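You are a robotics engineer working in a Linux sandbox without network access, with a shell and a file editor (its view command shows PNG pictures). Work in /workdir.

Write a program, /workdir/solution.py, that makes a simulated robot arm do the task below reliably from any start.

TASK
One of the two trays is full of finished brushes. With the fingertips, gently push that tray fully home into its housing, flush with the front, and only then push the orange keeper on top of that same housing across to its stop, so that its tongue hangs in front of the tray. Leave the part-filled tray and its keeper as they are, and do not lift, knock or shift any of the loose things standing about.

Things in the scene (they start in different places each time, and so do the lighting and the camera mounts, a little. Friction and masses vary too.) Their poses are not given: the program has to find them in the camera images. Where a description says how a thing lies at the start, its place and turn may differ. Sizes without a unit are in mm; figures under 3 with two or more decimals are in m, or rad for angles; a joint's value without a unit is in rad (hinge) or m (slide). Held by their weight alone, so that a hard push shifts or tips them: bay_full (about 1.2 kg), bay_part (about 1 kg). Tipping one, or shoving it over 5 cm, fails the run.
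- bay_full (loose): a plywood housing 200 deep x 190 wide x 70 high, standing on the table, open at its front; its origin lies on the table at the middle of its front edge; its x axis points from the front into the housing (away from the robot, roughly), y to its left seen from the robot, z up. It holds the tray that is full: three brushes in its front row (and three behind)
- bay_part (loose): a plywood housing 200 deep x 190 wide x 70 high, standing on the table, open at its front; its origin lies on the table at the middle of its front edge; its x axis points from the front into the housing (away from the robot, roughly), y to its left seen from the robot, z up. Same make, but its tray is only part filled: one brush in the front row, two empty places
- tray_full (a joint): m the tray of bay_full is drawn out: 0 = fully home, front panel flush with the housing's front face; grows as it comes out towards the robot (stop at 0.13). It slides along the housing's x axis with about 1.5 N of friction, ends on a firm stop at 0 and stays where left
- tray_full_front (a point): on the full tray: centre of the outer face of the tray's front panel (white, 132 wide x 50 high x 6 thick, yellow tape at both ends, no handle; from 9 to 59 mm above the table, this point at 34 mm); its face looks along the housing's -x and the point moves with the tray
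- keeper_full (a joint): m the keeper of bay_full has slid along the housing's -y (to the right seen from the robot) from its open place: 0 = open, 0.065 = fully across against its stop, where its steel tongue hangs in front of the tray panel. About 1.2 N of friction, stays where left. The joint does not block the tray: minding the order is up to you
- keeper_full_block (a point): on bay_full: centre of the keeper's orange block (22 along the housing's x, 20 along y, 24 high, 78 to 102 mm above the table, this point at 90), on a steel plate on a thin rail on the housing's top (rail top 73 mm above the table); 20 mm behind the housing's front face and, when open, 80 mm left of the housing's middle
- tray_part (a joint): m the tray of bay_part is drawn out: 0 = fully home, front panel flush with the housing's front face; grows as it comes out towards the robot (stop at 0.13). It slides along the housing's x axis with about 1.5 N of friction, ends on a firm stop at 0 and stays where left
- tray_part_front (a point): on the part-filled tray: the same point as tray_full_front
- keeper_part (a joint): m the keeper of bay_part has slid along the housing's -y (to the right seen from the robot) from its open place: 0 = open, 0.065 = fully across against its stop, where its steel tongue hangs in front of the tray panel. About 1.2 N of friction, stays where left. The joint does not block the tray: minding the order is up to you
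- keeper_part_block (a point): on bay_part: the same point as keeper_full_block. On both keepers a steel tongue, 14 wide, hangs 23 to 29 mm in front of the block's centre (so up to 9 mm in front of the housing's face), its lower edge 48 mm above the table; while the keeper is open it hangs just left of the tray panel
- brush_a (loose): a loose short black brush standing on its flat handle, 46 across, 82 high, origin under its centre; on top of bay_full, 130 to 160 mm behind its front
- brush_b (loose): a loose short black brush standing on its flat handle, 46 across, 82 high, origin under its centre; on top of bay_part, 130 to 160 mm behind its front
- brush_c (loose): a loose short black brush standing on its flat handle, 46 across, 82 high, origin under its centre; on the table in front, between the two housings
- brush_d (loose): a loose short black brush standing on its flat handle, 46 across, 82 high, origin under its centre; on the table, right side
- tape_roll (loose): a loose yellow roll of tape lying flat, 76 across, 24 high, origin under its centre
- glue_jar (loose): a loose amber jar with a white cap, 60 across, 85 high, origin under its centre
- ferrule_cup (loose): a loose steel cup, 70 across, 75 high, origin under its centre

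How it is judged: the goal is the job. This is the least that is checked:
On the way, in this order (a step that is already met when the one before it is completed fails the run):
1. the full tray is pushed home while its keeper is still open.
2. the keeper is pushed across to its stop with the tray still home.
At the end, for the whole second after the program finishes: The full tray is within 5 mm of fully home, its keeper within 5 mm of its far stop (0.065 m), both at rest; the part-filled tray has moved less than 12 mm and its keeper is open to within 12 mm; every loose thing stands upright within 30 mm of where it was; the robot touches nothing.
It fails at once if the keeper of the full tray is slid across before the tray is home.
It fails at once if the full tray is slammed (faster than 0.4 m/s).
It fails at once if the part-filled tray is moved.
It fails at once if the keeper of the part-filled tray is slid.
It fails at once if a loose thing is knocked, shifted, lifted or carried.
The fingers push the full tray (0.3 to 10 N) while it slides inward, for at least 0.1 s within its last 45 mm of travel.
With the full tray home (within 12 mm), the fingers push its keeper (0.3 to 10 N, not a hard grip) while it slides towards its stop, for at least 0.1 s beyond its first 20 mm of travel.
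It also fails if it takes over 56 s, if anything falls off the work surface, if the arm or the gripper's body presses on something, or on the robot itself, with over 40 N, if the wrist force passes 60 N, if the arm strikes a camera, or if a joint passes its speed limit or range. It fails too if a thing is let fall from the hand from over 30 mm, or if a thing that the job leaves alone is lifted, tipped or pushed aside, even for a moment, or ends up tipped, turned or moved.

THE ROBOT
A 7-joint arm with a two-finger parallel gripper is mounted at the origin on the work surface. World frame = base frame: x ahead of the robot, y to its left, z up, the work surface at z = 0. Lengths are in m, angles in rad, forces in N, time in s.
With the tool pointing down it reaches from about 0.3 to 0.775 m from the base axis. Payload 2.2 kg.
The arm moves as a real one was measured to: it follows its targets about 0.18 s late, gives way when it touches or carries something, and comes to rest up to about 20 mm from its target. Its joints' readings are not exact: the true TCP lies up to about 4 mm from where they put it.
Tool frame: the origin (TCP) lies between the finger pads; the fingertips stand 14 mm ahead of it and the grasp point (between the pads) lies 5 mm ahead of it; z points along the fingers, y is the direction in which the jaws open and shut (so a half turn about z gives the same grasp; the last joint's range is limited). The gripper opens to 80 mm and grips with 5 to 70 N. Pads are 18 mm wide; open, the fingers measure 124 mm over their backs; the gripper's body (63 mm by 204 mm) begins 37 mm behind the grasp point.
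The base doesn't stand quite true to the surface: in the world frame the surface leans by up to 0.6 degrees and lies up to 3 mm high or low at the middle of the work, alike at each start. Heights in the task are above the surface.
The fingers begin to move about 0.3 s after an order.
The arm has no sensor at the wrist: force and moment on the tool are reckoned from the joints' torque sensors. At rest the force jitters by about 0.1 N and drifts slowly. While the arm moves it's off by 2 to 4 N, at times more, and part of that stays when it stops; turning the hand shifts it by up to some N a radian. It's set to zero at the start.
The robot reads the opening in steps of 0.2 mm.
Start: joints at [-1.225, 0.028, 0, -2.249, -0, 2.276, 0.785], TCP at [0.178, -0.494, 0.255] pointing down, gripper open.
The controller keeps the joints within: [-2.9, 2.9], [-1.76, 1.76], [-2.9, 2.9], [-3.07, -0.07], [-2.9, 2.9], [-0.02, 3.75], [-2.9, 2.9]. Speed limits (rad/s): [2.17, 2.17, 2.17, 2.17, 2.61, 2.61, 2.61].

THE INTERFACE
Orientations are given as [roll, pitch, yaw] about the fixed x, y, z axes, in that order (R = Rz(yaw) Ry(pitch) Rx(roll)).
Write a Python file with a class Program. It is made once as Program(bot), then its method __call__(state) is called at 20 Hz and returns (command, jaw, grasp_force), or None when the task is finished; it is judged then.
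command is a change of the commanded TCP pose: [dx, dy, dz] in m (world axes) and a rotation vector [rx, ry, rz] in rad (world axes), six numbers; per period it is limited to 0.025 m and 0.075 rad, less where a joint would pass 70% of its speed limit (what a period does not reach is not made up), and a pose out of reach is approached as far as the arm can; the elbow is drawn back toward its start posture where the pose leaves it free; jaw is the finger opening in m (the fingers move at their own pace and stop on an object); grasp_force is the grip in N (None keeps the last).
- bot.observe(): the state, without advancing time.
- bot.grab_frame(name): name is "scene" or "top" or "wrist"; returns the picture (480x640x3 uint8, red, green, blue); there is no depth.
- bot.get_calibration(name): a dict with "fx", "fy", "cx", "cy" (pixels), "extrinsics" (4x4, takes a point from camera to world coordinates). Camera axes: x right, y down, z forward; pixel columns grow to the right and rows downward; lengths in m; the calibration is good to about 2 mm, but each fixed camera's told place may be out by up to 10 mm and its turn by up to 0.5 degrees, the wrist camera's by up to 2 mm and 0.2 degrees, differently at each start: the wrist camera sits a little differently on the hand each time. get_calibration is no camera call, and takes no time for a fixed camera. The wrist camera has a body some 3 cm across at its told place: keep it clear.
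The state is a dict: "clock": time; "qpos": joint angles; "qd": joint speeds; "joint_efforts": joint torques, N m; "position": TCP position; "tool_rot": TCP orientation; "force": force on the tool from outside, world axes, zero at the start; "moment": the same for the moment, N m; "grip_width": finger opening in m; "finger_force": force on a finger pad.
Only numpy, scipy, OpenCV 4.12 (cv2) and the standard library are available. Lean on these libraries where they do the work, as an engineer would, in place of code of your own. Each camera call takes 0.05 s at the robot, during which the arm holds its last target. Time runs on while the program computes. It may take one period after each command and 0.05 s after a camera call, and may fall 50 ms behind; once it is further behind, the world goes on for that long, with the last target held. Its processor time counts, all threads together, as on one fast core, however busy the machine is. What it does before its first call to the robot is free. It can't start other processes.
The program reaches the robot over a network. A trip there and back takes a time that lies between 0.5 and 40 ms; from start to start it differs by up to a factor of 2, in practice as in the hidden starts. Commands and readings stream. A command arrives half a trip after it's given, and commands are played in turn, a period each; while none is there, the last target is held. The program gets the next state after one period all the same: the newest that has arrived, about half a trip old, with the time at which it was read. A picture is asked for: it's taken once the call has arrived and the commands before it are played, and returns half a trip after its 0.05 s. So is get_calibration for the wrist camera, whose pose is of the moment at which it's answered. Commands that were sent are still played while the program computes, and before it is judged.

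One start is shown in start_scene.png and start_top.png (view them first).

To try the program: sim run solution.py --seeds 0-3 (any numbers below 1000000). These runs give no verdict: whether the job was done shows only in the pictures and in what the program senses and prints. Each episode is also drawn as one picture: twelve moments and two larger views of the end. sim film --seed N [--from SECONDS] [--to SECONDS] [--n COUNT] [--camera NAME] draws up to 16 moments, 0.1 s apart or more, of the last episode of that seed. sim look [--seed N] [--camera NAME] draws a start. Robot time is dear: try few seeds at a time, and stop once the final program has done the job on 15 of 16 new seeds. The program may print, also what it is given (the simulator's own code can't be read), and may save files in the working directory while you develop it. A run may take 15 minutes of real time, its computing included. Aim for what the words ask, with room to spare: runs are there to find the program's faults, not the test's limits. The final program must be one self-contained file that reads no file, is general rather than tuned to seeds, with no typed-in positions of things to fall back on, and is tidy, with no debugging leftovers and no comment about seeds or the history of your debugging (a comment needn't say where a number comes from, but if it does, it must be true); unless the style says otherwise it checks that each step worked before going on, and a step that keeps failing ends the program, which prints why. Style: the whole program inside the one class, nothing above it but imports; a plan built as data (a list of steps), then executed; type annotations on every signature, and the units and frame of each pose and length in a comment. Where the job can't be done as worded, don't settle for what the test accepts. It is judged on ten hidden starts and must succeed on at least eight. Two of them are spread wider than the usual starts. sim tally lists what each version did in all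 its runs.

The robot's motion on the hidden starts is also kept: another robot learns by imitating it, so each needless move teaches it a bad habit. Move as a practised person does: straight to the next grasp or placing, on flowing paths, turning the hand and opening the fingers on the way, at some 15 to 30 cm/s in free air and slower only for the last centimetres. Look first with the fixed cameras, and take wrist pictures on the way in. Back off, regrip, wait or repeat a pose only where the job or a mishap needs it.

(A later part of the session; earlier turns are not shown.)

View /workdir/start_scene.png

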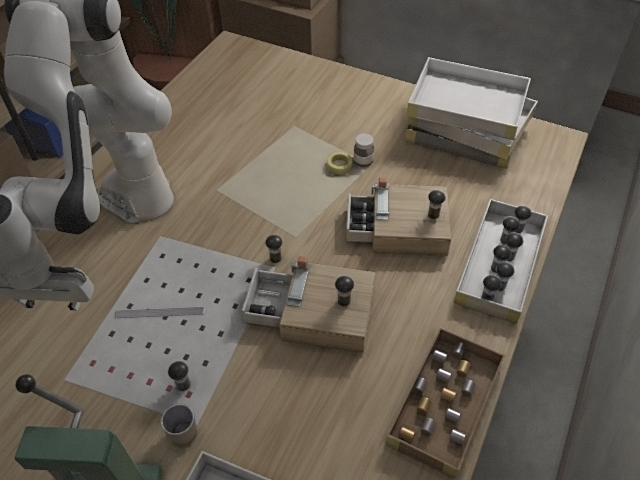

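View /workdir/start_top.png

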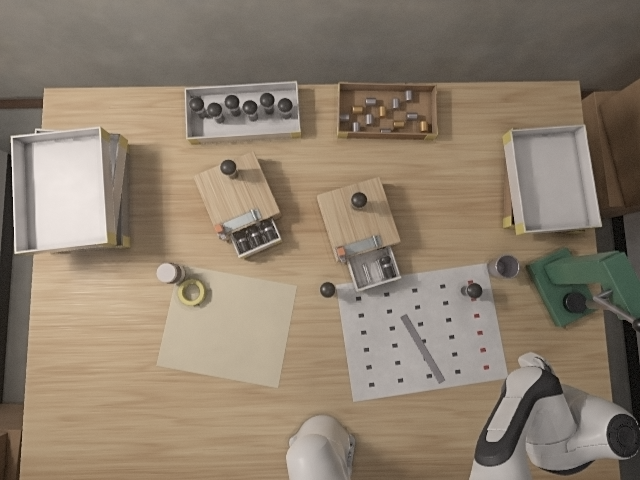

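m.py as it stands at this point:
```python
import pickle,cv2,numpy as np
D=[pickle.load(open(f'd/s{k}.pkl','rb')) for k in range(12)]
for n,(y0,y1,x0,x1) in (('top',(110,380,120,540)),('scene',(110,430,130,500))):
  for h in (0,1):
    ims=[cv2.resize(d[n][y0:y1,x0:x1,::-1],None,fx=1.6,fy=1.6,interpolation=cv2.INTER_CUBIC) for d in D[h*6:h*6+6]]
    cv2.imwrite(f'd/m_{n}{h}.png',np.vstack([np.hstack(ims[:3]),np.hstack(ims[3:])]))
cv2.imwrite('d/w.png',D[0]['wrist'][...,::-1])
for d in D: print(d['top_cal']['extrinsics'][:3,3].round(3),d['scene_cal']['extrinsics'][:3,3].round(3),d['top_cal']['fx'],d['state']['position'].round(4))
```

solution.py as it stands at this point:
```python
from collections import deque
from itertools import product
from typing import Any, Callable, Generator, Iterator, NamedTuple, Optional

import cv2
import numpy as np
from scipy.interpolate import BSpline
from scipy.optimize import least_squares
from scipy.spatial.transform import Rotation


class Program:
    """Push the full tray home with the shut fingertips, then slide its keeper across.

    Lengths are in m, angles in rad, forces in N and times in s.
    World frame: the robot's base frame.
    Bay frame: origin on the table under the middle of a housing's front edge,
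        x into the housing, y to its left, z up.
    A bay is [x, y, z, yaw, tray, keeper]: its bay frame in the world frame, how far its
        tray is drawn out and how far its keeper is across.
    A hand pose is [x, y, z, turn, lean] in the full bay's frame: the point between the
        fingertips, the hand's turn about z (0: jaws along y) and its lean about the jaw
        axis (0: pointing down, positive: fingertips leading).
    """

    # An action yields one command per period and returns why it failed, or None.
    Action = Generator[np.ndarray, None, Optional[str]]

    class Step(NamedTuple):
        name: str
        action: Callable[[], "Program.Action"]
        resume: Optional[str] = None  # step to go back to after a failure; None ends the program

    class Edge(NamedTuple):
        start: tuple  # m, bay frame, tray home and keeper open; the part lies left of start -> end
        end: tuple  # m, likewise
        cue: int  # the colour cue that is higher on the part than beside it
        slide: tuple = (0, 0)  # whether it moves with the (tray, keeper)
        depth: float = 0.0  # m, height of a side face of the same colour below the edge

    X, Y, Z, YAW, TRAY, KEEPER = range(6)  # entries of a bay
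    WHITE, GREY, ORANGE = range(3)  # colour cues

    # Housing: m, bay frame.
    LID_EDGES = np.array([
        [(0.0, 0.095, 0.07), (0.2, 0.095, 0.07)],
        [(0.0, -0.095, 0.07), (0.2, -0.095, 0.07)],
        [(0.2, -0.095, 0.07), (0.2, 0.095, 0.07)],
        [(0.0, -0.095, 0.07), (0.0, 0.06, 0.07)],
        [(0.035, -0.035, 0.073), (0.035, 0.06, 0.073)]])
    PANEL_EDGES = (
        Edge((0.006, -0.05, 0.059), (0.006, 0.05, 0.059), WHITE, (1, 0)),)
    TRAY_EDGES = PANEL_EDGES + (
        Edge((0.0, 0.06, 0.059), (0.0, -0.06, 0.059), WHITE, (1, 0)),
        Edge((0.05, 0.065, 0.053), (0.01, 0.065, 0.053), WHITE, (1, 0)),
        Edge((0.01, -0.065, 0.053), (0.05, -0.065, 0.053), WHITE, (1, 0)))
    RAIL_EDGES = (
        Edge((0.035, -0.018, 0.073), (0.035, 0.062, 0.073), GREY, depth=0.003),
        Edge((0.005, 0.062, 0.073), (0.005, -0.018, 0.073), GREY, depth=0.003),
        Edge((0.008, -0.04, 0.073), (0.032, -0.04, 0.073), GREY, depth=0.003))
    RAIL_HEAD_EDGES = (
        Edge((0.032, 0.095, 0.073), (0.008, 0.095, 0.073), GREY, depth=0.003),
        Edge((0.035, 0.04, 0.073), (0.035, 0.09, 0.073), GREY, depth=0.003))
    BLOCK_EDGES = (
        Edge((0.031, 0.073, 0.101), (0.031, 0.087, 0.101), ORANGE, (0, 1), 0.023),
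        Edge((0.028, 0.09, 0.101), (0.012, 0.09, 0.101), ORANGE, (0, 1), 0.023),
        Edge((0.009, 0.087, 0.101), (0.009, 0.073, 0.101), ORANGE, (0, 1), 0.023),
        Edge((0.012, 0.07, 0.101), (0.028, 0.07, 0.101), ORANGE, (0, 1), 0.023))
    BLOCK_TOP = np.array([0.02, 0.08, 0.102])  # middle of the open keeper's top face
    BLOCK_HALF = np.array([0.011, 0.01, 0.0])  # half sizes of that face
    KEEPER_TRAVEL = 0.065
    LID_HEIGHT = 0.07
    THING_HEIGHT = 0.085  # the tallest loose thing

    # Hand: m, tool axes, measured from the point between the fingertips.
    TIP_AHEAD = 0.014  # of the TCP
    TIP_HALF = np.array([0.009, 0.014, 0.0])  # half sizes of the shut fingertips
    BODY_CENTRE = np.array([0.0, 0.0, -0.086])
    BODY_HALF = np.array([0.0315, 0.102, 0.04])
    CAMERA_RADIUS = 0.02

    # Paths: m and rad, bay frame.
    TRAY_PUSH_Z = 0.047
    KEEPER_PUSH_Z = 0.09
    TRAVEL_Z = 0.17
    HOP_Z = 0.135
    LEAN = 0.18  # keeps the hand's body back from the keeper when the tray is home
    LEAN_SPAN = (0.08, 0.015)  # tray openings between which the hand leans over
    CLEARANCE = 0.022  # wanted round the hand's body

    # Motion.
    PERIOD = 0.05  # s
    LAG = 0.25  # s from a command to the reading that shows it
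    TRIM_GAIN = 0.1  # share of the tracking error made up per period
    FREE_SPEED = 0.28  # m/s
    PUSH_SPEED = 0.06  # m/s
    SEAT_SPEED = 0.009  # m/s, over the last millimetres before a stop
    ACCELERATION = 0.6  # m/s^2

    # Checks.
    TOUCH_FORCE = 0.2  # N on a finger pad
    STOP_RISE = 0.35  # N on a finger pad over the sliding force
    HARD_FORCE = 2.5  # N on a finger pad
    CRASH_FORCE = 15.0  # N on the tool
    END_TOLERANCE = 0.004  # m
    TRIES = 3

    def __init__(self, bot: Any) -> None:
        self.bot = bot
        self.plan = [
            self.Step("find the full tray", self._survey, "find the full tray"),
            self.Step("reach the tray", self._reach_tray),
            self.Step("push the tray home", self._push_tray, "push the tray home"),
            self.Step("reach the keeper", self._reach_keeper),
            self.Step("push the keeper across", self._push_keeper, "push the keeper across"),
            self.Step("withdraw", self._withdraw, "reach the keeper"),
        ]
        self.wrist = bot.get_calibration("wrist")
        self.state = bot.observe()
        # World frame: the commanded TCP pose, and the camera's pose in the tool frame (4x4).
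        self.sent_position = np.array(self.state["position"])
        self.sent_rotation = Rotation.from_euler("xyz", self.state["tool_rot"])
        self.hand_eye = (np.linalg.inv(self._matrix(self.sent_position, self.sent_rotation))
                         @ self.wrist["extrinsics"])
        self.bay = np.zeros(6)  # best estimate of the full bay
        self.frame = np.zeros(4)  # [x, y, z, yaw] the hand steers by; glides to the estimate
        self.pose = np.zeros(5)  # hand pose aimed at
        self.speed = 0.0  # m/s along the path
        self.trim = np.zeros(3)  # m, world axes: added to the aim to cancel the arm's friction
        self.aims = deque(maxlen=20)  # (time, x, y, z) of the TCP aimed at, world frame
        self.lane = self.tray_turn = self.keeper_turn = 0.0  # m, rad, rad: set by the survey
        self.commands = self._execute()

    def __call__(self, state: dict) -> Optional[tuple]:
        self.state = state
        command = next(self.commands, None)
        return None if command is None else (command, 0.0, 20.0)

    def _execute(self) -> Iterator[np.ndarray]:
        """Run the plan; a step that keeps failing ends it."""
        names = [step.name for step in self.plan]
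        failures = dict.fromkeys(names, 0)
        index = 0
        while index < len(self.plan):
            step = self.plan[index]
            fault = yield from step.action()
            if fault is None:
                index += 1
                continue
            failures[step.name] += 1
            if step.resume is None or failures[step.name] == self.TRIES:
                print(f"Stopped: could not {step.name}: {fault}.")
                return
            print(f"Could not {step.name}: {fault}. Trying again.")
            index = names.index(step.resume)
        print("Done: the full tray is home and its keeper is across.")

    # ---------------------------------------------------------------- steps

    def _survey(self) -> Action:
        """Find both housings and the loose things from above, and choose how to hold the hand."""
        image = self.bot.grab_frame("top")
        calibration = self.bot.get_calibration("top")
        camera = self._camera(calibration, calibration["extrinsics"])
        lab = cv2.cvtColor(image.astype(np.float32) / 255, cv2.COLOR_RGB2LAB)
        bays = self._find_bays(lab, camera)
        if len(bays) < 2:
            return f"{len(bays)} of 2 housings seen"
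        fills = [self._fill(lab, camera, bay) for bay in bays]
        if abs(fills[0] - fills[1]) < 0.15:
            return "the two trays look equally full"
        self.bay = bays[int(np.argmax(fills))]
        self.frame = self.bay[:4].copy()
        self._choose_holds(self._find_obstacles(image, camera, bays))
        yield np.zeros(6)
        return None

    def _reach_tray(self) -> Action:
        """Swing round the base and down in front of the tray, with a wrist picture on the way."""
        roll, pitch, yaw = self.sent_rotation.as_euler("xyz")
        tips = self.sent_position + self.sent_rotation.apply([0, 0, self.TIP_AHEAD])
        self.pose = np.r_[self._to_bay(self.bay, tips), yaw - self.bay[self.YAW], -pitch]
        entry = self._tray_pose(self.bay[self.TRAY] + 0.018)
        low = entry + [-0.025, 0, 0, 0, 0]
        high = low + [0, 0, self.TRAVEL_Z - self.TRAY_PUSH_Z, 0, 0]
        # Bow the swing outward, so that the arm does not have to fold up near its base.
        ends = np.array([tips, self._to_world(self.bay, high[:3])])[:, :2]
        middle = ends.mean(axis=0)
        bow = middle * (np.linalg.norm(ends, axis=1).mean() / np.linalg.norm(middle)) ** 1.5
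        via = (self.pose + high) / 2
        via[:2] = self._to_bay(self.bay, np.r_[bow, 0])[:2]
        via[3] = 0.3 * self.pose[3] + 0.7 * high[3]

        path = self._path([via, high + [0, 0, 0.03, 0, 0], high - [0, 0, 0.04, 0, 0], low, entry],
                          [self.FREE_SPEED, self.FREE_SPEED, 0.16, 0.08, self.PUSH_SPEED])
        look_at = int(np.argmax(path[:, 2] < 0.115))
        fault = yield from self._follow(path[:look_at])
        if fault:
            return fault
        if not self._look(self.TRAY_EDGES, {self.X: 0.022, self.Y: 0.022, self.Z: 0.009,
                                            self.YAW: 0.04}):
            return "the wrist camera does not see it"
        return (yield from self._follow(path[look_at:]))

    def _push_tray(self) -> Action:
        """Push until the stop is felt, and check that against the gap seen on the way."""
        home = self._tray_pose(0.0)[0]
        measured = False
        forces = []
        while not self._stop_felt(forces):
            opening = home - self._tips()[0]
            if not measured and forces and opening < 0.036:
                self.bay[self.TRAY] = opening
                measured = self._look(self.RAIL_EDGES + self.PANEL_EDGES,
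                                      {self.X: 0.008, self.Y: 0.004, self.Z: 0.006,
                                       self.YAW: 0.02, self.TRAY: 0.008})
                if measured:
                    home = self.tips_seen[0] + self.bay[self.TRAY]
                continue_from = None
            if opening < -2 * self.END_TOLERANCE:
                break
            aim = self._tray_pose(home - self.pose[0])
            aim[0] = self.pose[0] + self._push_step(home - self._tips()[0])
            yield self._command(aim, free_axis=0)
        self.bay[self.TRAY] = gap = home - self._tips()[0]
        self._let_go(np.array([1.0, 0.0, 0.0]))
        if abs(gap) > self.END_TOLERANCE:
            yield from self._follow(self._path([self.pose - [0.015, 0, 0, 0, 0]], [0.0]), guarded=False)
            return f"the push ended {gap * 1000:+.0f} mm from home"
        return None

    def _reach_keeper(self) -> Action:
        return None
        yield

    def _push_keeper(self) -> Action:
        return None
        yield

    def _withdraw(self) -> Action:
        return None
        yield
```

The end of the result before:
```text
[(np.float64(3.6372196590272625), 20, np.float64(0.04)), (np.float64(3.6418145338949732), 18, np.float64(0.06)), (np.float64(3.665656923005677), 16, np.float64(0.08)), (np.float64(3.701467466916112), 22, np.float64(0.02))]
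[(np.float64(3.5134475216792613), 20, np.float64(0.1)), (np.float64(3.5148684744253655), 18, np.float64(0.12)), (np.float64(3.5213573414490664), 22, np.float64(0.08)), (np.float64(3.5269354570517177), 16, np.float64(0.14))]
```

```bash
cd /workdir; python3 - <<'E'
s=open('solution.py').read()
head=s[:s.index('    def __init__')]
head=head.replace("TRAVEL_Z = 0.17","TRAVEL_Z = 0.16").replace("HOP_Z = 0.135","HOP_Z = 0.13")
head=head.replace("    KEEPER_PUSH_Z = 0.09\n","    KEEPER_PUSH_Z = 0.09\n    KEEPER_PUSH_HIGH_Z = 0.094  # when a loose thing stands under the fingers' way\n")
head=head.replace("STOP_RISE = 0.35","STOP_RISE = 0.2").replace("    LAG = 0.25","    EXPOSURE = 0.05  # s from a picture to the first reading after it\n    LAG = 0.25")
head=head.replace("    END_TOLERANCE = 0.004  # m\n","    HOME_TOLERANCE = 0.003  # m a slide may be seen short of its stop\n    OVERRUN = 0.007  # m the hand may go past the place where it expects a stop\n")
head=head.replace("from scipy.optimize","from scipy.ndimage import gaussian_filter1d\nfrom scipy.optimize")
head=head.replace("    # Paths:","    INWARD = np.array([1.0, 0.0, 0.0])  # the way the tray is pushed, bay frame\n    ACROSS = np.array([0.0, -1.0, 0.0])  # the way the keeper is pushed, bay frame\n\n    # Paths:").replace("CAMERA_RADIUS = 0.02\n\n","CAMERA_RADIUS = 0.02\n\n")
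body='''    def __init__(self, bot: Any) -> None:
        self.bot = bot
        self.plan = [
            self.Step("find the full tray", self._survey, "find the full tray"),
            self.Step("reach the tray", self._reach_tray),
            self.Step("push the tray home", self._push_tray, "push the tray home"),
            self.Step("reach the keeper", self._reach_keeper, "reach the keeper"),
            self.Step("push the keeper across", self._push_keeper, "reach the keeper"),
            self.Step("withdraw with the keeper across", self._withdraw, "reach the keeper"),
        ]
        self.wrist = bot.get_calibration("wrist")
        self.state = bot.observe()
        # The TCP pose commanded so far, world frame.
        self.sent_position, self.sent_rotation = self._tcp(self.state)
        # The wrist camera's pose in the tool frame, 4x4.
        self.hand_eye = np.linalg.inv(self._matrix(*self._tcp(self.state))) @ self.wrist["extrinsics"]
        self.bay = np.zeros(6)  # best estimate of the full bay
        self.frame = np.zeros(6)  # the bay that the hand steers by; glides to the estimate
        self.pose = np.zeros(5)  # hand pose aimed at
        self.speed = 0.0  # m/s of that aim
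        self.trim = np.zeros(3)  # m, world axes: added to the aim to cancel the arm's friction
        self.aims = deque(maxlen=20)  # (time, x, y, z) of the fingertips' aim, world frame
        self.tips_seen = np.zeros(3)  # m, bay frame: the fingertips at the last wrist picture
        self.home_x: Optional[float] = None  # m, bay frame: the fingertips with the tray home
        # Chosen by the survey, bay frame: where on the panel to push (m, y), at what height to
        # push the keeper (m), and the hand's turn for each (rad).
        self.lane = self.keeper_z = self.tray_turn = self.keeper_turn = 0.0
        self.commands = self._execute()

    def __call__(self, state: dict) -> Optional[tuple]:
        self.state = state
        command = next(self.commands, None)
        return None if command is None else (command, 0.0, 20.0)

    def _execute(self) -> Iterator[np.ndarray]:
        """Run the plan; a step that keeps failing ends it."""
        names = [step.name for step in self.plan]
        failures = dict.fromkeys(names, 0)
        index = 0
        while index < len(self.plan):
            step = self.plan[index]
            fault = yield from step.action()
            if fault is None:
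                index += 1
                continue
            failures[step.name] += 1
            if step.resume is None or failures[step.name] == self.TRIES:
                print(f"Stopped: could not {step.name}: {fault}.")
                return
            print(f"Could not {step.name}: {fault}. Trying again.")
            index = names.index(step.resume)
        print("Done: the full tray is home and its keeper is across.")

    # ------------------------------------------------------------------ steps

    def _survey(self) -> Action:
        """Find both housings and the loose things from above, and choose how to hold the hand."""
        yield np.zeros(6)
        image = self.bot.grab_frame("top")
        calibration = self.bot.get_calibration("top")
        camera = self._camera(calibration, calibration["extrinsics"])
        lab = cv2.cvtColor(image.astype(np.float32) / 255, cv2.COLOR_RGB2LAB)
        bays = self._find_bays(lab, camera)
        if len(bays) < 2:
            return f"{len(bays)} of 2 housings seen"
        fills = [self._fill(lab, camera, bay) for bay in bays]
        if abs(fills[0] - fills[1]) < 0.15:
            return "the two trays look equally full"
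        self.bay = bays[int(np.argmax(fills))].copy()
        self.frame = self.bay.copy()
        self._choose_holds(self._find_things(image, camera, bays), bays)
        self.state = self.bot.observe()
        return None

    def _reach_tray(self) -> Action:
        """Swing round the base and down in front of the tray, with a wrist picture on the way."""
        _, pitch, yaw = self.state["tool_rot"]
        self.pose = np.r_[self._tips(), yaw - self.bay[self.YAW], -pitch]
        entry = self._tray_pose(self.bay[self.TRAY] + 0.015, self.lane, self.tray_turn)
        low = entry - [0.025, 0, 0, 0, 0]
        high = np.r_[low[:2], self.TRAVEL_Z, low[3:]]
        # Bow the swing outward, so that the arm does not have to fold up near its base.
        ends = self._to_world(self.bay, np.array([self.pose[:3], high[:3]]))[:, :2]
        middle = ends.mean(axis=0)
        bow = middle * (np.linalg.norm(ends, axis=1).mean() / np.linalg.norm(middle)) ** 1.5
        via = 0.4 * self.pose + 0.6 * high
        via[:2] = self._to_bay(self.bay, np.r_[bow, 0])[:2]
        path = self._path([via, high, low, entry], [self.FREE_SPEED, 0.2, 0.08, self.PUSH_SPEED])
        return (yield from self._follow_and_look(
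            path, int(np.argmax(path[:, 2] < 0.105)), self.TRAY_EDGES,
            {self.X: 0.025, self.Y: 0.025, self.Z: 0.01, self.YAW: 0.04}))

    def _push_tray(self) -> Action:
        """Push until the stop is felt, and check the stroke against the gap seen on the way."""
        home = self.home_x or self._tray_pose(0.0, self.lane, self.tray_turn)[0]  # m, bay frame
        forces = []
        while True:
            gap = home - self._tips()[0]
            felt = self._stop_felt(forces, gap)
            if felt or gap < -self.OVERRUN:
                break
            if self.home_x is None and len(forces) > 2 and 0.02 < gap < 0.038:
                self.bay[self.TRAY] = gap
                if self._look(self.RAIL_EDGES + self.PANEL_EDGES,
                              {self.X: 0.01, self.Y: 0.004, self.Z: 0.008, self.YAW: 0.02,
                               self.TRAY: 0.01}):
                    home = self.home_x = self.tips_seen[0] + self.bay[self.TRAY]
            aim = self._tray_pose(home - self.pose[0], self.lane, self.tray_turn)
            aim[0] = self.pose[0] + self._push_stride(gap)
            yield self._command(aim, self.INWARD)
        self._let_go(self.INWARD)
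        if felt and gap < self.HOME_TOLERANCE:
            self.bay[self.TRAY] = 0.0
            return None
        yield from self._follow(self._path([self.pose - [0.015, 0, 0, 0, 0]], [0.0]))
        return f"it stuck {gap * 1000:.0f} mm short" if felt else "its stop was not felt"

    def _reach_keeper(self) -> Action:
        """Hop over the keeper and come down on its left, with a wrist picture on the way."""
        entry = self._keeper_pose(self.bay[self.KEEPER] - 0.006, self.keeper_turn)
        low = entry + [0, 0.008, 0, 0, 0]
        high = np.r_[low[:2], self.HOP_Z, low[3:]]
        lift = np.r_[self.pose[:2], max(self.HOP_Z, self.pose[2]), self.pose[3:]]
        points, speeds = [lift, high, low, entry], [0.16, 0.13, 0.05, 0.04]
        if self.pose[2] < self.LID_HEIGHT:  # still at the panel: draw back before rising
            points[:1] = [self.pose + [-0.022, 0, 0.006, 0, 0], lift - [0.016, 0, 0, 0, 0]]
            speeds.insert(0, 0.12)
        path = self._path(points, speeds)
        return (yield from self._follow_and_look(
            path, int(np.argmax(path[:, 1] > entry[1] - 0.015)), self.RAIL_EDGES + self.BLOCK_EDGES,
            {self.X: 0.008, self.Y: 0.01, self.Z: 0.004, self.YAW: 0.02}))

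    def _push_keeper(self) -> Action:
        """Push sideways until the stop is felt."""
        end = self._keeper_pose(self.KEEPER_TRAVEL, self.keeper_turn)
        forces = []
        while True:
            gap = self._tips()[1] - end[1]
            felt = self._stop_felt(forces, gap)
            if felt or gap < -self.OVERRUN:
                break
            aim = np.r_[end[0], self.pose[1] - self._push_stride(gap), end[2:]]
            yield self._command(aim, self.ACROSS)
        self._let_go(self.ACROSS)
        if forces:
            self.bay[self.KEEPER] = self.KEEPER_TRAVEL - max(gap, 0.0)
            return None
        yield from self._rise()
        return "the fingers did not meet it"

    def _withdraw(self) -> Action:
        """Lift the hand clear and see how far the keeper went."""
        fault = yield from self._rise()
        if fault:
            return fault
        if not self._look(self.RAIL_EDGES + self.RAIL_HEAD_EDGES + self.BLOCK_EDGES,
                          {self.X: 0.006, self.Y: 0.006, self.Z: 0.004, self.YAW: 0.02,
                           self.KEEPER: 0.04}):
            return "the wrist camera does not see it"
        short = self.KEEPER_TRAVEL - self.bay[self.KEEPER]
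        return f"it is {short * 1000:.0f} mm short" if short > self.HOME_TOLERANCE else None

    def _rise(self) -> Action:
        """Ease off the keeper and go up and back, away from the brush on the housing."""
        off = self.pose + [0, 0.012, 0.006, 0, 0]
        return (yield from self._follow(self._path([off, off + [-0.025, 0, 0.07, 0, 0]], [0.15, 0.0])))

    # ------------------------------------------------------------------ hand poses

    def _tray_pose(self, opening: float, lane: float, turn: float) -> np.ndarray:
        """Hand pose that touches the panel at y = lane (m) with the tray out by opening (m)."""
        lean = np.interp(opening, self.LEAN_SPAN[::-1], [self.LEAN, 0.0])
        x = -opening - self._tip_extent(turn, lean, self.INWARD)
        return np.array([x, lane, self.TRAY_PUSH_Z, turn, lean])

    def _keeper_pose(self, across: float, turn: float) -> np.ndarray:
        """Hand pose that touches the block's left side with the keeper slid by across (m)."""
        side = self.BLOCK_TOP[1] + self.BLOCK_HALF[1] - across
        y = side + self._tip_extent(turn, self.LEAN, self.ACROSS)
        return np.array([self.BLOCK_TOP[0], y, self.keeper_z, turn, self.LEAN])

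    def _tip_extent(self, turn: float, lean: float, direction: np.ndarray) -> float:
        """How far (m) the shut fingertips reach from their middle along a bay-frame direction."""
        return float(np.abs(direction @ self._hand_rotation(turn, lean).as_matrix()) @ self.TIP_HALF)

    def _choose_holds(self, things: list, bays: list) -> None:
        """Choose the lane and turns that keep the hand clear with the least departure from square.

        things holds the top outline of each loose thing: points in m, world frame.
        """
        square = np.array([(x, y, 0) for x in (-1, 0, 1) for y in (-1, 0, 1)])
        blocks = [self._to_world(bay, self.BLOCK_TOP + square * self.BLOCK_HALF) for bay in bays]
        things = [self._to_bay(self.bay, outline) for outline in things]
        obstacles = np.array(things + [self._to_bay(self.bay, block) for block in blocks])

        holds = list(product(np.linspace(-0.035, 0.035, 8), np.linspace(0.0, 0.5, 6)))
        openings = np.linspace(0.0, self.bay[self.TRAY] + 0.04, 7)
        costs = [self._crowding([self._tray_pose(out, lane, turn) for out in openings], obstacles)
                 + (0.12 * lane) ** 2 + (0.015 * turn) ** 2 for lane, turn in holds]
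        self.lane, self.tray_turn = holds[int(np.argmin(costs))]

        beside = self._keeper_pose(-0.014, self.tray_turn)[:2]
        crowded = any(np.linalg.norm(outline[:, :2] - beside, axis=1).min() < 0.035 for outline in things)
        self.keeper_z = self.KEEPER_PUSH_HIGH_Z if crowded else self.KEEPER_PUSH_Z
        turns = self.tray_turn + np.linspace(-0.5, 0.5, 11)
        strokes = np.linspace(-0.014, self.KEEPER_TRAVEL, 4)
        costs = [self._crowding([self._keeper_pose(across, turn) for across in strokes], obstacles)
                 + (0.01 * (turn - self.tray_turn)) ** 2 + (0.01 * turn) ** 2 for turn in turns]
        self.keeper_turn = turns[int(np.argmin(costs))]

    def _crowding(self, poses: list, obstacles: np.ndarray) -> float:
        """Sum (m^2) of the clearance that body and camera lack to each obstacle over the poses.

        obstacles is [obstacle, point, xyz] in m, bay frame.
        """
        poses = np.array(poses)
        rotations = self._hand_rotation(poses[:, 3], poses[:, 4]).as_matrix()
        local = (obstacles - poses[:, None, None, :3]) @ rotations[:, None]
        body = np.linalg.norm(np.maximum(np.abs(local - self.BODY_CENTRE) - self.BODY_HALF, 0), axis=-1)
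        lens = self.hand_eye[:3, 3] - [0, 0, self.TIP_AHEAD]
        camera = np.linalg.norm(local - lens, axis=-1) - self.CAMERA_RADIUS
        nearest = np.minimum(body, camera).min(axis=(0, 2))
        return float(np.sum(np.maximum(self.CLEARANCE - nearest, 0) ** 2))

    # ------------------------------------------------------------------ motion

    def _path(self, points: list, speeds: list) -> np.ndarray:
        """Hand poses, one per period, on a smooth curve from the present aim.

        The curve rounds off the given hand poses and ends on the last; speeds (m/s) go with them.
        """
        controls = np.c_[np.vstack([self.pose, *points]), [max(speeds[0], 0.05), *speeds]]
        degree = min(2, len(points))
        knots = np.r_[[0] * degree, np.linspace(0, 1, len(controls) - degree + 1), [1] * degree]
        curve = BSpline(knots, controls, degree)(np.linspace(0, 1, 300))
        along = np.r_[0, np.cumsum(np.linalg.norm(np.diff(curve[:, :3], axis=0), axis=1))]
        # Squared speed, cut down to what the acceleration allows forward and backward.
        squared = np.r_[self.speed, curve[1:, 5]] ** 2
        gain = 2 * self.ACCELERATION * along
        squared = np.minimum.accumulate(squared - gain) + gain
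        squared = np.minimum.accumulate((squared + gain)[::-1])[::-1] - gain
        speed = np.sqrt(np.maximum(squared, 1e-6))
        times = np.r_[0, np.cumsum(2 * np.diff(along) / (speed[1:] + speed[:-1]))]
        ticks = np.linspace(0, times[-1], int(np.ceil(times[-1] / self.PERIOD)) + 1)[1:]
        return np.column_stack([np.interp(ticks, times, column) for column in curve[:, :5].T])

    def _follow(self, path: np.ndarray) -> Action:
        """Play hand poses, one per period, and give up on a collision."""
        for pose in path:
            yield self._command(pose)
            force = np.linalg.norm(self.state["force"])
            if force > self.CRASH_FORCE:
                self.speed = 0.0
                return f"the hand met something with {force:.0f} N"
        return None

    def _follow_and_look(self, path: np.ndarray, index: int, edges: tuple, spans: dict) -> Action:
        """Play hand poses, and at the given one correct the bay from a wrist picture (see _look)."""
        for part in np.split(path, index + 2 * np.arange(self.TRIES))[:-1]:
            fault = yield from self._follow(part)
            if fault:
                return fault
            path = path[len(part):]
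            if self._look(edges, spans):
                return (yield from self._follow(path))
        self.speed = 0.0
        return "the wrist camera does not see it"

    def _command(self, pose: np.ndarray, pushing: Optional[np.ndarray] = None) -> np.ndarray:
        """The command that aims at a hand pose; pushing is a bay-frame direction left untrimmed."""
        now = self.state["clock"]
        if self.aims:
            times, *aims = np.array(self.aims).T
            due, next_due = np.array([np.interp(now - self.LAG + np.array([0, self.PERIOD]), times, axis)
                                      for axis in aims]).T
            error = due - self._fingertips(*self._tcp(self.state))
            # Along a fast path an error is mostly lag, which needs no trimming.
            stride = next_due - due
            error -= stride * (error @ stride) / (stride @ stride + 0.004 ** 2)
            if pushing is not None:
                axis = Rotation.from_euler("z", self.frame[self.YAW]).apply(pushing)
                error -= axis * (error @ axis)
            self.trim = np.clip(self.trim + self.TRIM_GAIN * error, -0.04, 0.04)
        self.speed = np.linalg.norm(pose[:3] - self.pose[:3]) / self.PERIOD
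        self.pose = pose
        self.frame += 0.25 * (self.bay - self.frame)
        tips = self._to_world(self.frame, pose[:3])
        self.aims.append((now, *tips))
        rotation = self._hand_rotation(self.frame[self.YAW] + pose[3], pose[4])
        move = tips + self.trim - rotation.apply([0, 0, self.TIP_AHEAD]) - self.sent_position
        spin = (rotation * self.sent_rotation.inv()).as_rotvec()
        command = np.r_[move, spin] / max(1.0, np.linalg.norm(move) / 0.024, np.linalg.norm(spin) / 0.07)
        self.sent_position = self.sent_position + command[:3]
        self.sent_rotation = Rotation.from_rotvec(command[3:]) * self.sent_rotation
        return command

    def _push_stride(self, gap: float) -> float:
        """Advance (m) for this period of a push whose stop is expected gap (m) ahead of the hand."""
        under_way = np.linalg.norm(np.subtract(self.aims[-1], self.aims[-5])[1:])
        speed = np.clip(4.0 * (gap - under_way - 0.002), self.SEAT_SPEED, self.PUSH_SPEED)
        return float(min(speed, self.speed + self.ACCELERATION * self.PERIOD)) * self.PERIOD

    def _stop_felt(self, forces: list, gap: float) -> bool:
        """Whether a push has met a stop, expected gap (m) ahead; forces collects the sliding force."""
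        force = self.state["finger_force"]
        if force > self.HARD_FORCE or np.linalg.norm(self.state["force"]) > self.CRASH_FORCE:
            return True
        if len(forces) > 3 and gap < 0.01 and force > np.median(forces) + self.STOP_RISE:
            return True
        if force > self.TOUCH_FORCE:
            forces.append(force)
        return False

    def _let_go(self, pushing: np.ndarray) -> None:
        """End a push along a bay-frame direction: take back the aim's lead over the hand at once."""
        axis = Rotation.from_euler("z", self.frame[self.YAW]).apply(pushing)
        self.trim -= axis * (self.trim @ axis)
        lead = (self.pose[:3] - self._tips()) @ pushing
        self.pose = self.pose - np.r_[(lead + 0.002) * pushing, 0, 0]
        self.speed = 0.0
        self.aims.clear()

    # ------------------------------------------------------------------ top camera

    def _find_bays(self, lab: np.ndarray, camera: np.ndarray) -> list:
        """Up to two bays: orange spots round which a housing's outline fits."""
        orange = lab[..., 1] - 0.3 * lab[..., 2]
        orange = cv2.GaussianBlur(orange, (0, 0), 2) - cv2.GaussianBlur(orange, (0, 0), 8)
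        peaks = (orange == cv2.dilate(orange, np.ones((15, 15)))) & (orange > 3)
        found = []
        for row, column in np.argwhere(peaks):
            block = self._on_plane(camera, (column, row), self.BLOCK_TOP[2])
            if block[0] < 0.25 or np.hypot(*block[:2]) > 0.9:  # outside the arm's working area
                continue
            bays = self._grid(np.r_[block[:2], 0, 0, 0, 0], {self.YAW: np.arange(-1.1, 1.1, 0.02)})
            bays[:, :2] = self._to_world(bays, -self.BLOCK_TOP[None])[:, 0, :2]
            best = bays[np.argmax(self._outline_score(lab, camera, bays))]
            shifts = np.linspace(-0.005, 0.005, 5)
            bays = self._grid(best, {self.X: shifts, self.Y: shifts, self.YAW: np.linspace(-0.04, 0.04, 7)})
            scores = self._outline_score(lab, camera, bays)
            found.append((scores.max(), bays[scores.argmax()]))
        scores = np.array([score for score, _ in found])
        bays = [found[i][1] for i in np.argsort(-scores)[:2] if scores[i] > 11]
        for bay in bays:
            bay[self.TRAY] = self._tray_opening(lab, camera, bay)
        return bays

    def _outline_score(self, lab: np.ndarray, camera: np.ndarray, bays: np.ndarray) -> np.ndarray:
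        """For each bay, how much the colour changes across the edges of its lid."""
        score = np.zeros(len(bays))
        for start, end in self.LID_EDGES:
            line = np.linspace(start, end, 20)
            aside = np.cross(end - start, [0, 0, 0.003]) / np.linalg.norm(end - start)
            one, other = (self._sample(lab, camera, self._to_world(bays, line + side))
                          for side in (aside, -aside))
            score += np.sqrt(np.linalg.norm((one - other).mean(axis=1) * [1, 2, 2], axis=-1))
        return score

    def _tray_opening(self, lab: np.ndarray, camera: np.ndarray, bay: np.ndarray) -> float:
        """How far (m) a tray is out: where its panel is a bright line with a darker inside."""
        openings = np.arange(0.03, 0.135, 0.001)
        lines = np.linspace((0, -0.058, 0.059), (0, 0.058, 0.059), 24) - openings[:, None, None] * self.INWARD
        panel, inside = (self._sample(lab, camera, self._to_world(bay, lines + x * self.INWARD))[..., 0]
                         for x in (0.003, 0.011))
        return float(openings[np.argmax(np.percentile(panel - inside, 30, axis=1))])

    def _fill(self, lab: np.ndarray, camera: np.ndarray, bay: np.ndarray) -> float:
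        """The share of a tray's front row that is dark with brushes."""
        out = bay[self.TRAY] * self.INWARD
        panel = np.linspace((0.003, -0.055, 0.059), (0.003, 0.055, 0.059), 30) - out
        row = panel + np.linspace((0.012, 0, -0.024), (0.05, 0, -0.024), 10)[:, None]
        white, inside = (self._sample(lab, camera, self._to_world(bay, points))[..., 0]
                         for points in (panel, row))
        return float(np.mean(inside < 0.55 * np.median(white)))

    def _find_things(self, image: np.ndarray, camera: np.ndarray, bays: list) -> list:
        """The top outlines (9 points each; m, world frame) of the round things standing about."""
        pixel = 0.002  # m, in a plan view of the working area at about the height of their tops
        plan_to_world = np.array([[0, -pixel, 0.95], [-pixel, 0, 0.6], [0, 0, 0.075], [0, 0, 1]])
        plan = cv2.warpPerspective(image, camera @ plan_to_world, (600, 360),
                                   flags=cv2.INTER_CUBIC | cv2.WARP_INVERSE_MAP)
        circles = cv2.HoughCircles(cv2.cvtColor(plan, cv2.COLOR_RGB2GRAY), cv2.HOUGH_GRADIENT_ALT, 1, 15,
                                   param1=100, param2=0.7, minRadius=9, maxRadius=21)
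        colours = cv2.blur(plan, (9, 9)).astype(float)
        angles = np.arange(8) * np.pi / 4
        disc = np.vstack([np.c_[np.cos(angles), np.sin(angles), np.zeros(8)], np.zeros(3)])
        things = []
        for column, row, radius in [] if circles is None else circles[0]:
            red, _, blue = colours[int(row), int(column)]
            if red - blue > 0.2 * red + 5:  # bare wood, or the low roll of tape
                continue
            centre = (plan_to_world @ [column, row, 1])[:3]
            head = self._on_plane(camera, self._project(camera, centre), self.LID_HEIGHT + 0.06)
            places = [(self._to_bay(bay, head), bay[self.TRAY]) for bay in bays]
            if any(0.09 < x < 0.2 and abs(y) < 0.095 for (x, y, _), _ in places):
                top = np.r_[head[:2], self.LID_HEIGHT + self.THING_HEIGHT]
            elif any(-out < x < 0.2 and abs(y) < 0.066 for (x, y, _), out in places):
                continue  # part of a tray or a lid
            else:
                top = np.r_[centre[:2], self.THING_HEIGHT]
            things.append(top + disc * (radius * pixel + 0.003))
        return things

    # ------------------------------------------------------------------ wrist camera

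    def _look(self, edges: tuple, spans: dict) -> bool:
        """Correct the bay by fitting its edges to a wrist picture; False if they are not found.

        spans says which entries of the bay may change, and by about how much (m or rad).
        """
        before = self.bot.observe()
        image = self.bot.grab_frame("wrist")
        self.state = after = self.bot.observe()
        share = 1 - self.EXPOSURE / max(after["clock"] - before["clock"], self.EXPOSURE)
        (position, rotation), (position_after, rotation_after) = self._tcp(before), self._tcp(after)
        position = position + share * (position_after - position)
        rotation = Rotation.concatenate([rotation, rotation_after]).mean([1 - share, share])
        bay = self._fit(image, self._matrix(position, rotation) @ self.hand_eye, edges, spans)
        if bay is None:
            return False
        self.bay = bay
        self.tips_seen = self._to_bay(bay, self._fingertips(position, rotation))
        return True

    def _fit(self, image: np.ndarray, view: np.ndarray, edges: tuple, spans: dict) -> Optional[np.ndarray]:
        """The bay that puts the edges onto a wrist picture taken from view (4x4, world frame)."""
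        camera = self._camera(self.wrist, view)
        red, green, blue = cv2.split(cv2.GaussianBlur(image.astype(np.float32), (3, 3), 0))
        total = red + green + blue + 20
        cues = cv2.merge([cv2.log(blue + 8) / 0.6, (blue - red) / total / 0.18, (red - green) / total / 0.15])

        count = 14  # points per edge
        line = np.vstack([np.linspace(edge.start, edge.end, count) for edge in edges])
        outward, cue, slide, depth = (np.repeat(values, count, axis=0) for values in zip(*[
            (np.cross(np.subtract(edge.end, edge.start), [0, 0, 1]), *edge[2:]) for edge in edges]))
        outward /= np.linalg.norm(outward, axis=1, keepdims=True)

        def placed(bays: np.ndarray, aside: float = 0.0) -> np.ndarray:
            """The edge points (m, world frame) of each bay, moved outward by aside (m)."""
            slid = np.pad(slide * bays[..., None, self.TRAY:], [(0, 0)] * bays.ndim + [(0, 1)])
            return self._to_world(bays, line + aside * outward - slid)

        def read(points: np.ndarray) -> np.ndarray:
            """Each edge point's own cue at the given world points."""
            return self._sample(cues, camera, points)[..., np.arange(len(line)), cue]

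        # Where a side face is in view, the outline runs along its foot.
        facing = np.sum(self._to_bay(self.bay, view[:3, 3]) * outward
                        - self._to_bay(self.bay, placed(self.bay)) * outward, axis=1) > 0
        line[:, 2] -= depth * facing

        bay = self.bay
        for entries in [(self.X, self.Y), *[(entry,) for entry in spans if entry > self.Y]]:
            bays = self._grid(bay, {entry: spans[entry] * np.linspace(-1, 1, 19 if len(entries) > 1 else 41)
                                    for entry in entries})
            steps = np.clip(read(placed(bays, -0.0015)) - read(placed(bays, 0.0015)), -0.5, 1).sum(axis=1)
            departure = sum(((bays[:, entry] - bay[entry]) / spans[entry]) ** 2 for entry in entries)
            bay = bays[np.argmax(steps - 3 * departure)]

        free, scales = list(spans), np.array(list(spans.values()))
        for reach in (0.003, 0.0015):
            base = placed(bay)
            out = placed(bay, 1.0) - base
            offsets = np.arange(-reach - 0.001, reach + 0.0011, 0.0002)
            drops = -gaussian_filter1d(read(base + offsets[:, None, None] * out), 2, axis=0, order=1)[5:-5]
            pixels = self._project(camera, base + offsets[5:-5][drops.argmax(axis=0), None] * out)
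            normals = self._project(camera, base + 0.001 * out) - self._project(camera, base)
            normals /= np.linalg.norm(normals, axis=1, keepdims=True)
            in_view = np.all((pixels > 3) & (pixels < np.array(image.shape[1::-1]) - 4), axis=1)
            seen = in_view & (drops.max(axis=0) > 0.025)

            def misfit(change: np.ndarray) -> np.ndarray:
                """Distances (pixels) to the edges seen, then the pull toward the former estimate."""
                trial = self.bay.copy()
                trial[free] += change * scales
                distance = np.sum((self._project(camera, placed(trial)) - pixels) * normals, axis=1)
                return np.r_[distance[seen], 2 * change]

            result = least_squares(misfit, (bay - self.bay)[free] / scales, loss="soft_l1", max_nfev=6)
            bay = self.bay.copy()
            bay[free] += result.x * scales
        matched = np.sum(np.abs(result.fun[:seen.sum()]) < 2)
        return bay if matched > max(2 * count, 0.5 * in_view.sum()) else None

    # ------------------------------------------------------------------ geometry

    def _tips(self) -> np.ndarray:
        """Where the fingertips are read to be (m, bay frame)."""
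        return self._to_bay(self.bay, self._fingertips(*self._tcp(self.state)))

    def _fingertips(self, position: np.ndarray, rotation: Rotation) -> np.ndarray:
        """The point between the fingertips (m, world frame) for a TCP pose in the world frame."""
        return position + rotation.apply([0, 0, self.TIP_AHEAD])

    @staticmethod
    def _tcp(state: dict) -> tuple:
        """A state's TCP position (m) and rotation, world frame."""
        return np.array(state["position"]), Rotation.from_euler("xyz", state["tool_rot"])

    @staticmethod
    def _hand_rotation(turn: Any, lean: Any) -> Rotation:
        """The tool's rotation for a turn and a lean (rad; numbers or arrays)."""
        return Rotation.from_euler("xyz", np.array([np.full(np.shape(turn), np.pi), -lean, turn]).T)

    @staticmethod
    def _matrix(position: np.ndarray, rotation: Rotation) -> np.ndarray:
        """A pose as a 4x4 matrix."""
        return np.vstack([np.c_[rotation.as_matrix(), position], [0, 0, 0, 1]])

    @staticmethod
    def _grid(bay: np.ndarray, changes: dict) -> np.ndarray:
        """All bays made by adding one of the listed changes (m or rad) to each listed entry."""
        combinations = np.array(list(product(*changes.values())))
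        bays = np.tile(bay, (len(combinations), 1))
        bays[:, list(changes)] += combinations
        return bays

    @staticmethod
    def _to_world(bays: np.ndarray, points: np.ndarray) -> np.ndarray:
        """Points (m) from the frame of a bay, or of each of many bays, to the world frame."""
        x, y, z, yaw = bays[:4] if bays.ndim == 1 else bays.T[:4, :, None]
        ahead, left, up = np.moveaxis(points, -1, 0)
        return np.stack([x + np.cos(yaw) * ahead - np.sin(yaw) * left,
                         y + np.sin(yaw) * ahead + np.cos(yaw) * left, z + up], axis=-1)

    @staticmethod
    def _to_bay(bay: np.ndarray, points: np.ndarray) -> np.ndarray:
        """Points (m) from the world frame to a bay's frame."""
        return (points - bay[:3]) @ Rotation.from_euler("z", bay[3]).as_matrix()

    @staticmethod
    def _camera(calibration: dict, view: np.ndarray) -> np.ndarray:
        """The 3x4 projection from the world frame to pixels, for a camera pose view (4x4)."""
        lens = np.array([[calibration["fx"], 0, calibration["cx"]],
                         [0, calibration["fy"], calibration["cy"]], [0, 0, 1]])
        return lens @ np.linalg.inv(view)[:3]

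    @staticmethod
    def _project(camera: np.ndarray, points: np.ndarray) -> np.ndarray:
        """Pixels (column, row) of points in m, world frame."""
        rays = points @ camera[:, :3].T + camera[:, 3]
        return rays[..., :2] / rays[..., 2:]

    @staticmethod
    def _on_plane(camera: np.ndarray, pixel: Any, height: float) -> np.ndarray:
        """The point (m, world frame) at a given height (m) that a pixel (column, row) shows."""
        x, y, scale = np.linalg.solve(np.c_[camera[:, :2], camera[:, 2] * height + camera[:, 3]], [*pixel, 1])
        return np.array([x / scale, y / scale, height])

    def _sample(self, image: np.ndarray, camera: np.ndarray, points: np.ndarray) -> np.ndarray:
        """A three-channel image's values at points in m, world frame."""
        pixels = self._project(camera, points).astype(np.float32)
        values = cv2.remap(image, pixels.reshape(-1, *pixels.shape[-2:]), None, cv2.INTER_LINEAR,
                           borderMode=cv2.BORDER_REPLICATE)
        return values.reshape(points.shape)
'''
open('solution.py','w').write(head+body)
E
cat > off.py <<'E'
import pickle,time,numpy as np,cv2
from solution import Program
np.set_printoptions(precision=4,suppress=True,linewidth=200)
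class B:
    def __init__(s,d): s.d=d
    def observe(s): return s.d['state']
    def get_calibration(s,n): return s.d[n+'_cal']
    def grab_frame(s,n): return s.d[n]
for k in range(12):
    p=Program(B(pickle.load(open(f'd/s{k}.pkl','rb'))));t=time.process_time()
    f=p._find_things; p._find_things=lambda *a:(setattr(p,'th',f(*a)),p.th)[1]
    list(p._survey());print(k,round(time.process_time()-t,2),p.bay,np.array([p.lane,p.tray_turn,p.keeper_turn,p.keeper_z]),len(p.th))
    if k==2:P=p
log,pics,cal0=pickle.load(open('d/ex.pkl','rb'));p=P
class W:
    def __init__(s,pic): s.o=[pic[2],pic[3]];s.im=pic[1]
    def observe(s): return s.o.pop(0)
    def grab_frame(s,n): return s.im
b0=p.bay.copy();X,Y,Z,YAW,T,K=range(6)
def go(i,b,e,sp):
    p.bay=np.array(b,float);p.bot=W(pics[i]);t=time.process_time();ok=p._look(e,sp);print(i,ok,p.bay,p.tips_seen,round(time.process_time()-t,3))
for ex in (.05,.0):
  p.EXPOSURE=ex
  for i in (1,2,3,4,5,6,7): go(i,b0,p.TRAY_EDGES,{X:.025,Y:.025,Z:.01,YAW:.04})
p.EXPOSURE=.05
for i in (3,4,5): go(i,[.62,.147,-.004,.15,.093,0],p.RAIL_EDGES+p.PANEL_EDGES,{X:.01,Y:.004,Z:.008,YAW:.02,T:.01})
for i,e in ((9,.035),(10,.01)): go(i,[.62,.147,-.004,.15,e,0],p.RAIL_EDGES+p.PANEL_EDGES,{X:.01,Y:.004,Z:.008,YAW:.02,T:.01})
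for i in (17,18,19,20): go(i,[.645,.15,-.004,.15,0,0],p.RAIL_EDGES+p.BLOCK_EDGES,{X:.008,Y:.01,Z:.004,YAW:.02})
for i in (27,28,29): go(i,[.645,.15,-.004,.15,0,.065],p.RAIL_EDGES+p.RAIL_HEAD_EDGES+p.BLOCK_EDGES,{X:.006,Y:.006,Z:.004,YAW:.02,K:.04})
E
OMP_NUM_THREADS=1 python3 off.py
```

```text
0 0.32 [ 0.528   0.2158  0.     -0.2     0.088   0.    ] [-0.005  0.3    0.1    0.09 ] 7
1 0.14 [ 0.512  -0.1032  0.      0.2667  0.07    0.    ] [-0.005  0.3    0.1    0.09 ] 6
2 0.15 [0.6283 0.1488 0.     0.16   0.091  0.    ] [-0.005  0.3    0.1    0.09 ] 7
3 0.19 [ 0.6375 -0.2257  0.      0.2533  0.082   0.    ] [-0.005  0.3    0.1    0.09 ] 7
4 0.18 [0.589  0.1309 0.     0.2067 0.09   0.    ] [0.015 0.5   0.2   0.09 ] 6
5 0.17 [ 0.5078 -0.1222  0.      0.0267  0.099   0.    ] [-0.015  0.3    0.1    0.09 ] 7
6 0.16 [0.5508 0.2046 0.     0.2867 0.088  0.    ] [-0.005  0.3    0.1    0.09 ] 6
7 0.14 [ 0.6102 -0.088   0.     -0.3     0.084   0.    ] [-0.005  0.3    0.1    0.09 ] 7
8 0.16 [ 0.5659  0.1896  0.     -0.26    0.107   0.    ] [-0.005  0.3    0.1    0.09 ] 6
9 0.18 [ 0.5225 -0.0673  0.      0.42    0.074   0.    ] [-0.005  0.3    0.1    0.09 ] 6
10 0.13 [ 0.6158  0.1484  0.     -0.0733  0.075   0.    ] [-0.005  0.3    0.1    0.09 ] 7
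11 0.17 [ 0.5452  0.2453  0.     -0.42    0.097   0.    ] [-0.025  0.3    0.1    0.09 ] 7
1 True [0.6207 0.1411 0.0014 0.1412 0.091  0.    ] [-0.2028 -0.0835  0.1961] 0.029
2 True [ 0.6198  0.1452 -0.0015  0.1423  0.091   0.    ] [-0.1698 -0.0382  0.1928] 0.028
3 True [ 0.6174  0.1468 -0.0031  0.1423  0.091   0.    ] [-0.141  -0.0069  0.1903] 0.025
4 True [ 0.6168  0.1461 -0.0039  0.1396  0.091   0.    ] [-0.1421 -0.0008  0.1878] 0.026
5 True [ 0.6148  0.1468 -0.0005  0.1412  0.091   0.    ] [-0.1392 -0.0031  0.1632] 0.03
6 True [ 0.616   0.144  -0.0053  0.1408  0.091   0.    ] [-0.1343 -0.001   0.1246] 0.028
7 True [0.6163 0.1401 0.0008 0.1396 0.091  0.    ] [-0.1093  0.0042  0.041 ] 0.025
1 True [0.6237 0.1544 0.0006 0.1673 0.091  0.    ] [-0.2038 -0.0823  0.1962] 0.029
2 True [ 0.6226  0.1524 -0.0018  0.1566  0.091   0.    ] [-0.1703 -0.0372  0.1927] 0.036
3 True [ 0.6174  0.1467 -0.0029  0.1406  0.091   0.    ] [-0.141  -0.0071  0.1901] 0.035
4 True [ 0.6165  0.1467 -0.0052  0.1404  0.091   0.    ] [-0.1423 -0.0009  0.1876] 0.032
5 True [ 0.6155  0.1456 -0.0102  0.1403  0.091   0.    ] [-0.1398 -0.0014  0.168 ] 0.033
6 True [ 0.615   0.147  -0.0035  0.143   0.091   0.    ] [-0.1328 -0.0045  0.1156] 0.033
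7 True [0.6165 0.1397 0.0015 0.1393 0.091  0.    ] [-0.1093  0.0045  0.0404] 0.027
3 True [ 0.6292  0.1439 -0.0205  0.1407  0.0995  0.    ] [-0.1523 -0.0026  0.2077] 0.032
4 True [ 0.6292  0.1428 -0.0218  0.1374  0.0996  0.    ] [-0.1539  0.0038  0.2057] 0.03
5 True [ 0.6287  0.142  -0.0223  0.1385  0.1003  0.    ] [-0.1523  0.0033  0.185 ] 0.028
9 True [ 0.6191  0.1426 -0.0086  0.1425  0.0344  0.    ] [-0.0425  0.0026  0.0511] 0.03
10 True [ 0.6172  0.1444 -0.0066  0.1402  0.0099  0.    ] [-0.0166  0.0019  0.0474] 0.031
17 True [ 0.6442  0.1509 -0.0065  0.1485  0.      0.    ] [-0.0412  0.009   0.0823] 0.033
18 True [ 0.6436  0.1509 -0.0061  0.1556  0.      0.    ] [-0.0336  0.049   0.1284] 0.033
19 True [ 0.6434  0.1517 -0.006   0.1555  0.      0.    ] [-0.0316  0.0666  0.1444] 0.034
20 True [ 0.6435  0.1482 -0.0115  0.1621  0.      0.    ] [0.0071 0.1286 0.1018] 0.033
27 True [ 0.6445  0.1518 -0.0049  0.1401  0.      0.0364] [0.0022 0.0191 0.0956] 0.039
28 True [ 0.6443  0.1525 -0.0041  0.1413  0.      0.0362] [0.0034 0.0312 0.1226] 0.038
29 True [ 0.6446  0.1513 -0.0056  0.1394  0.      0.0372] [-0.0137  0.058   0.1934] 0.037
```

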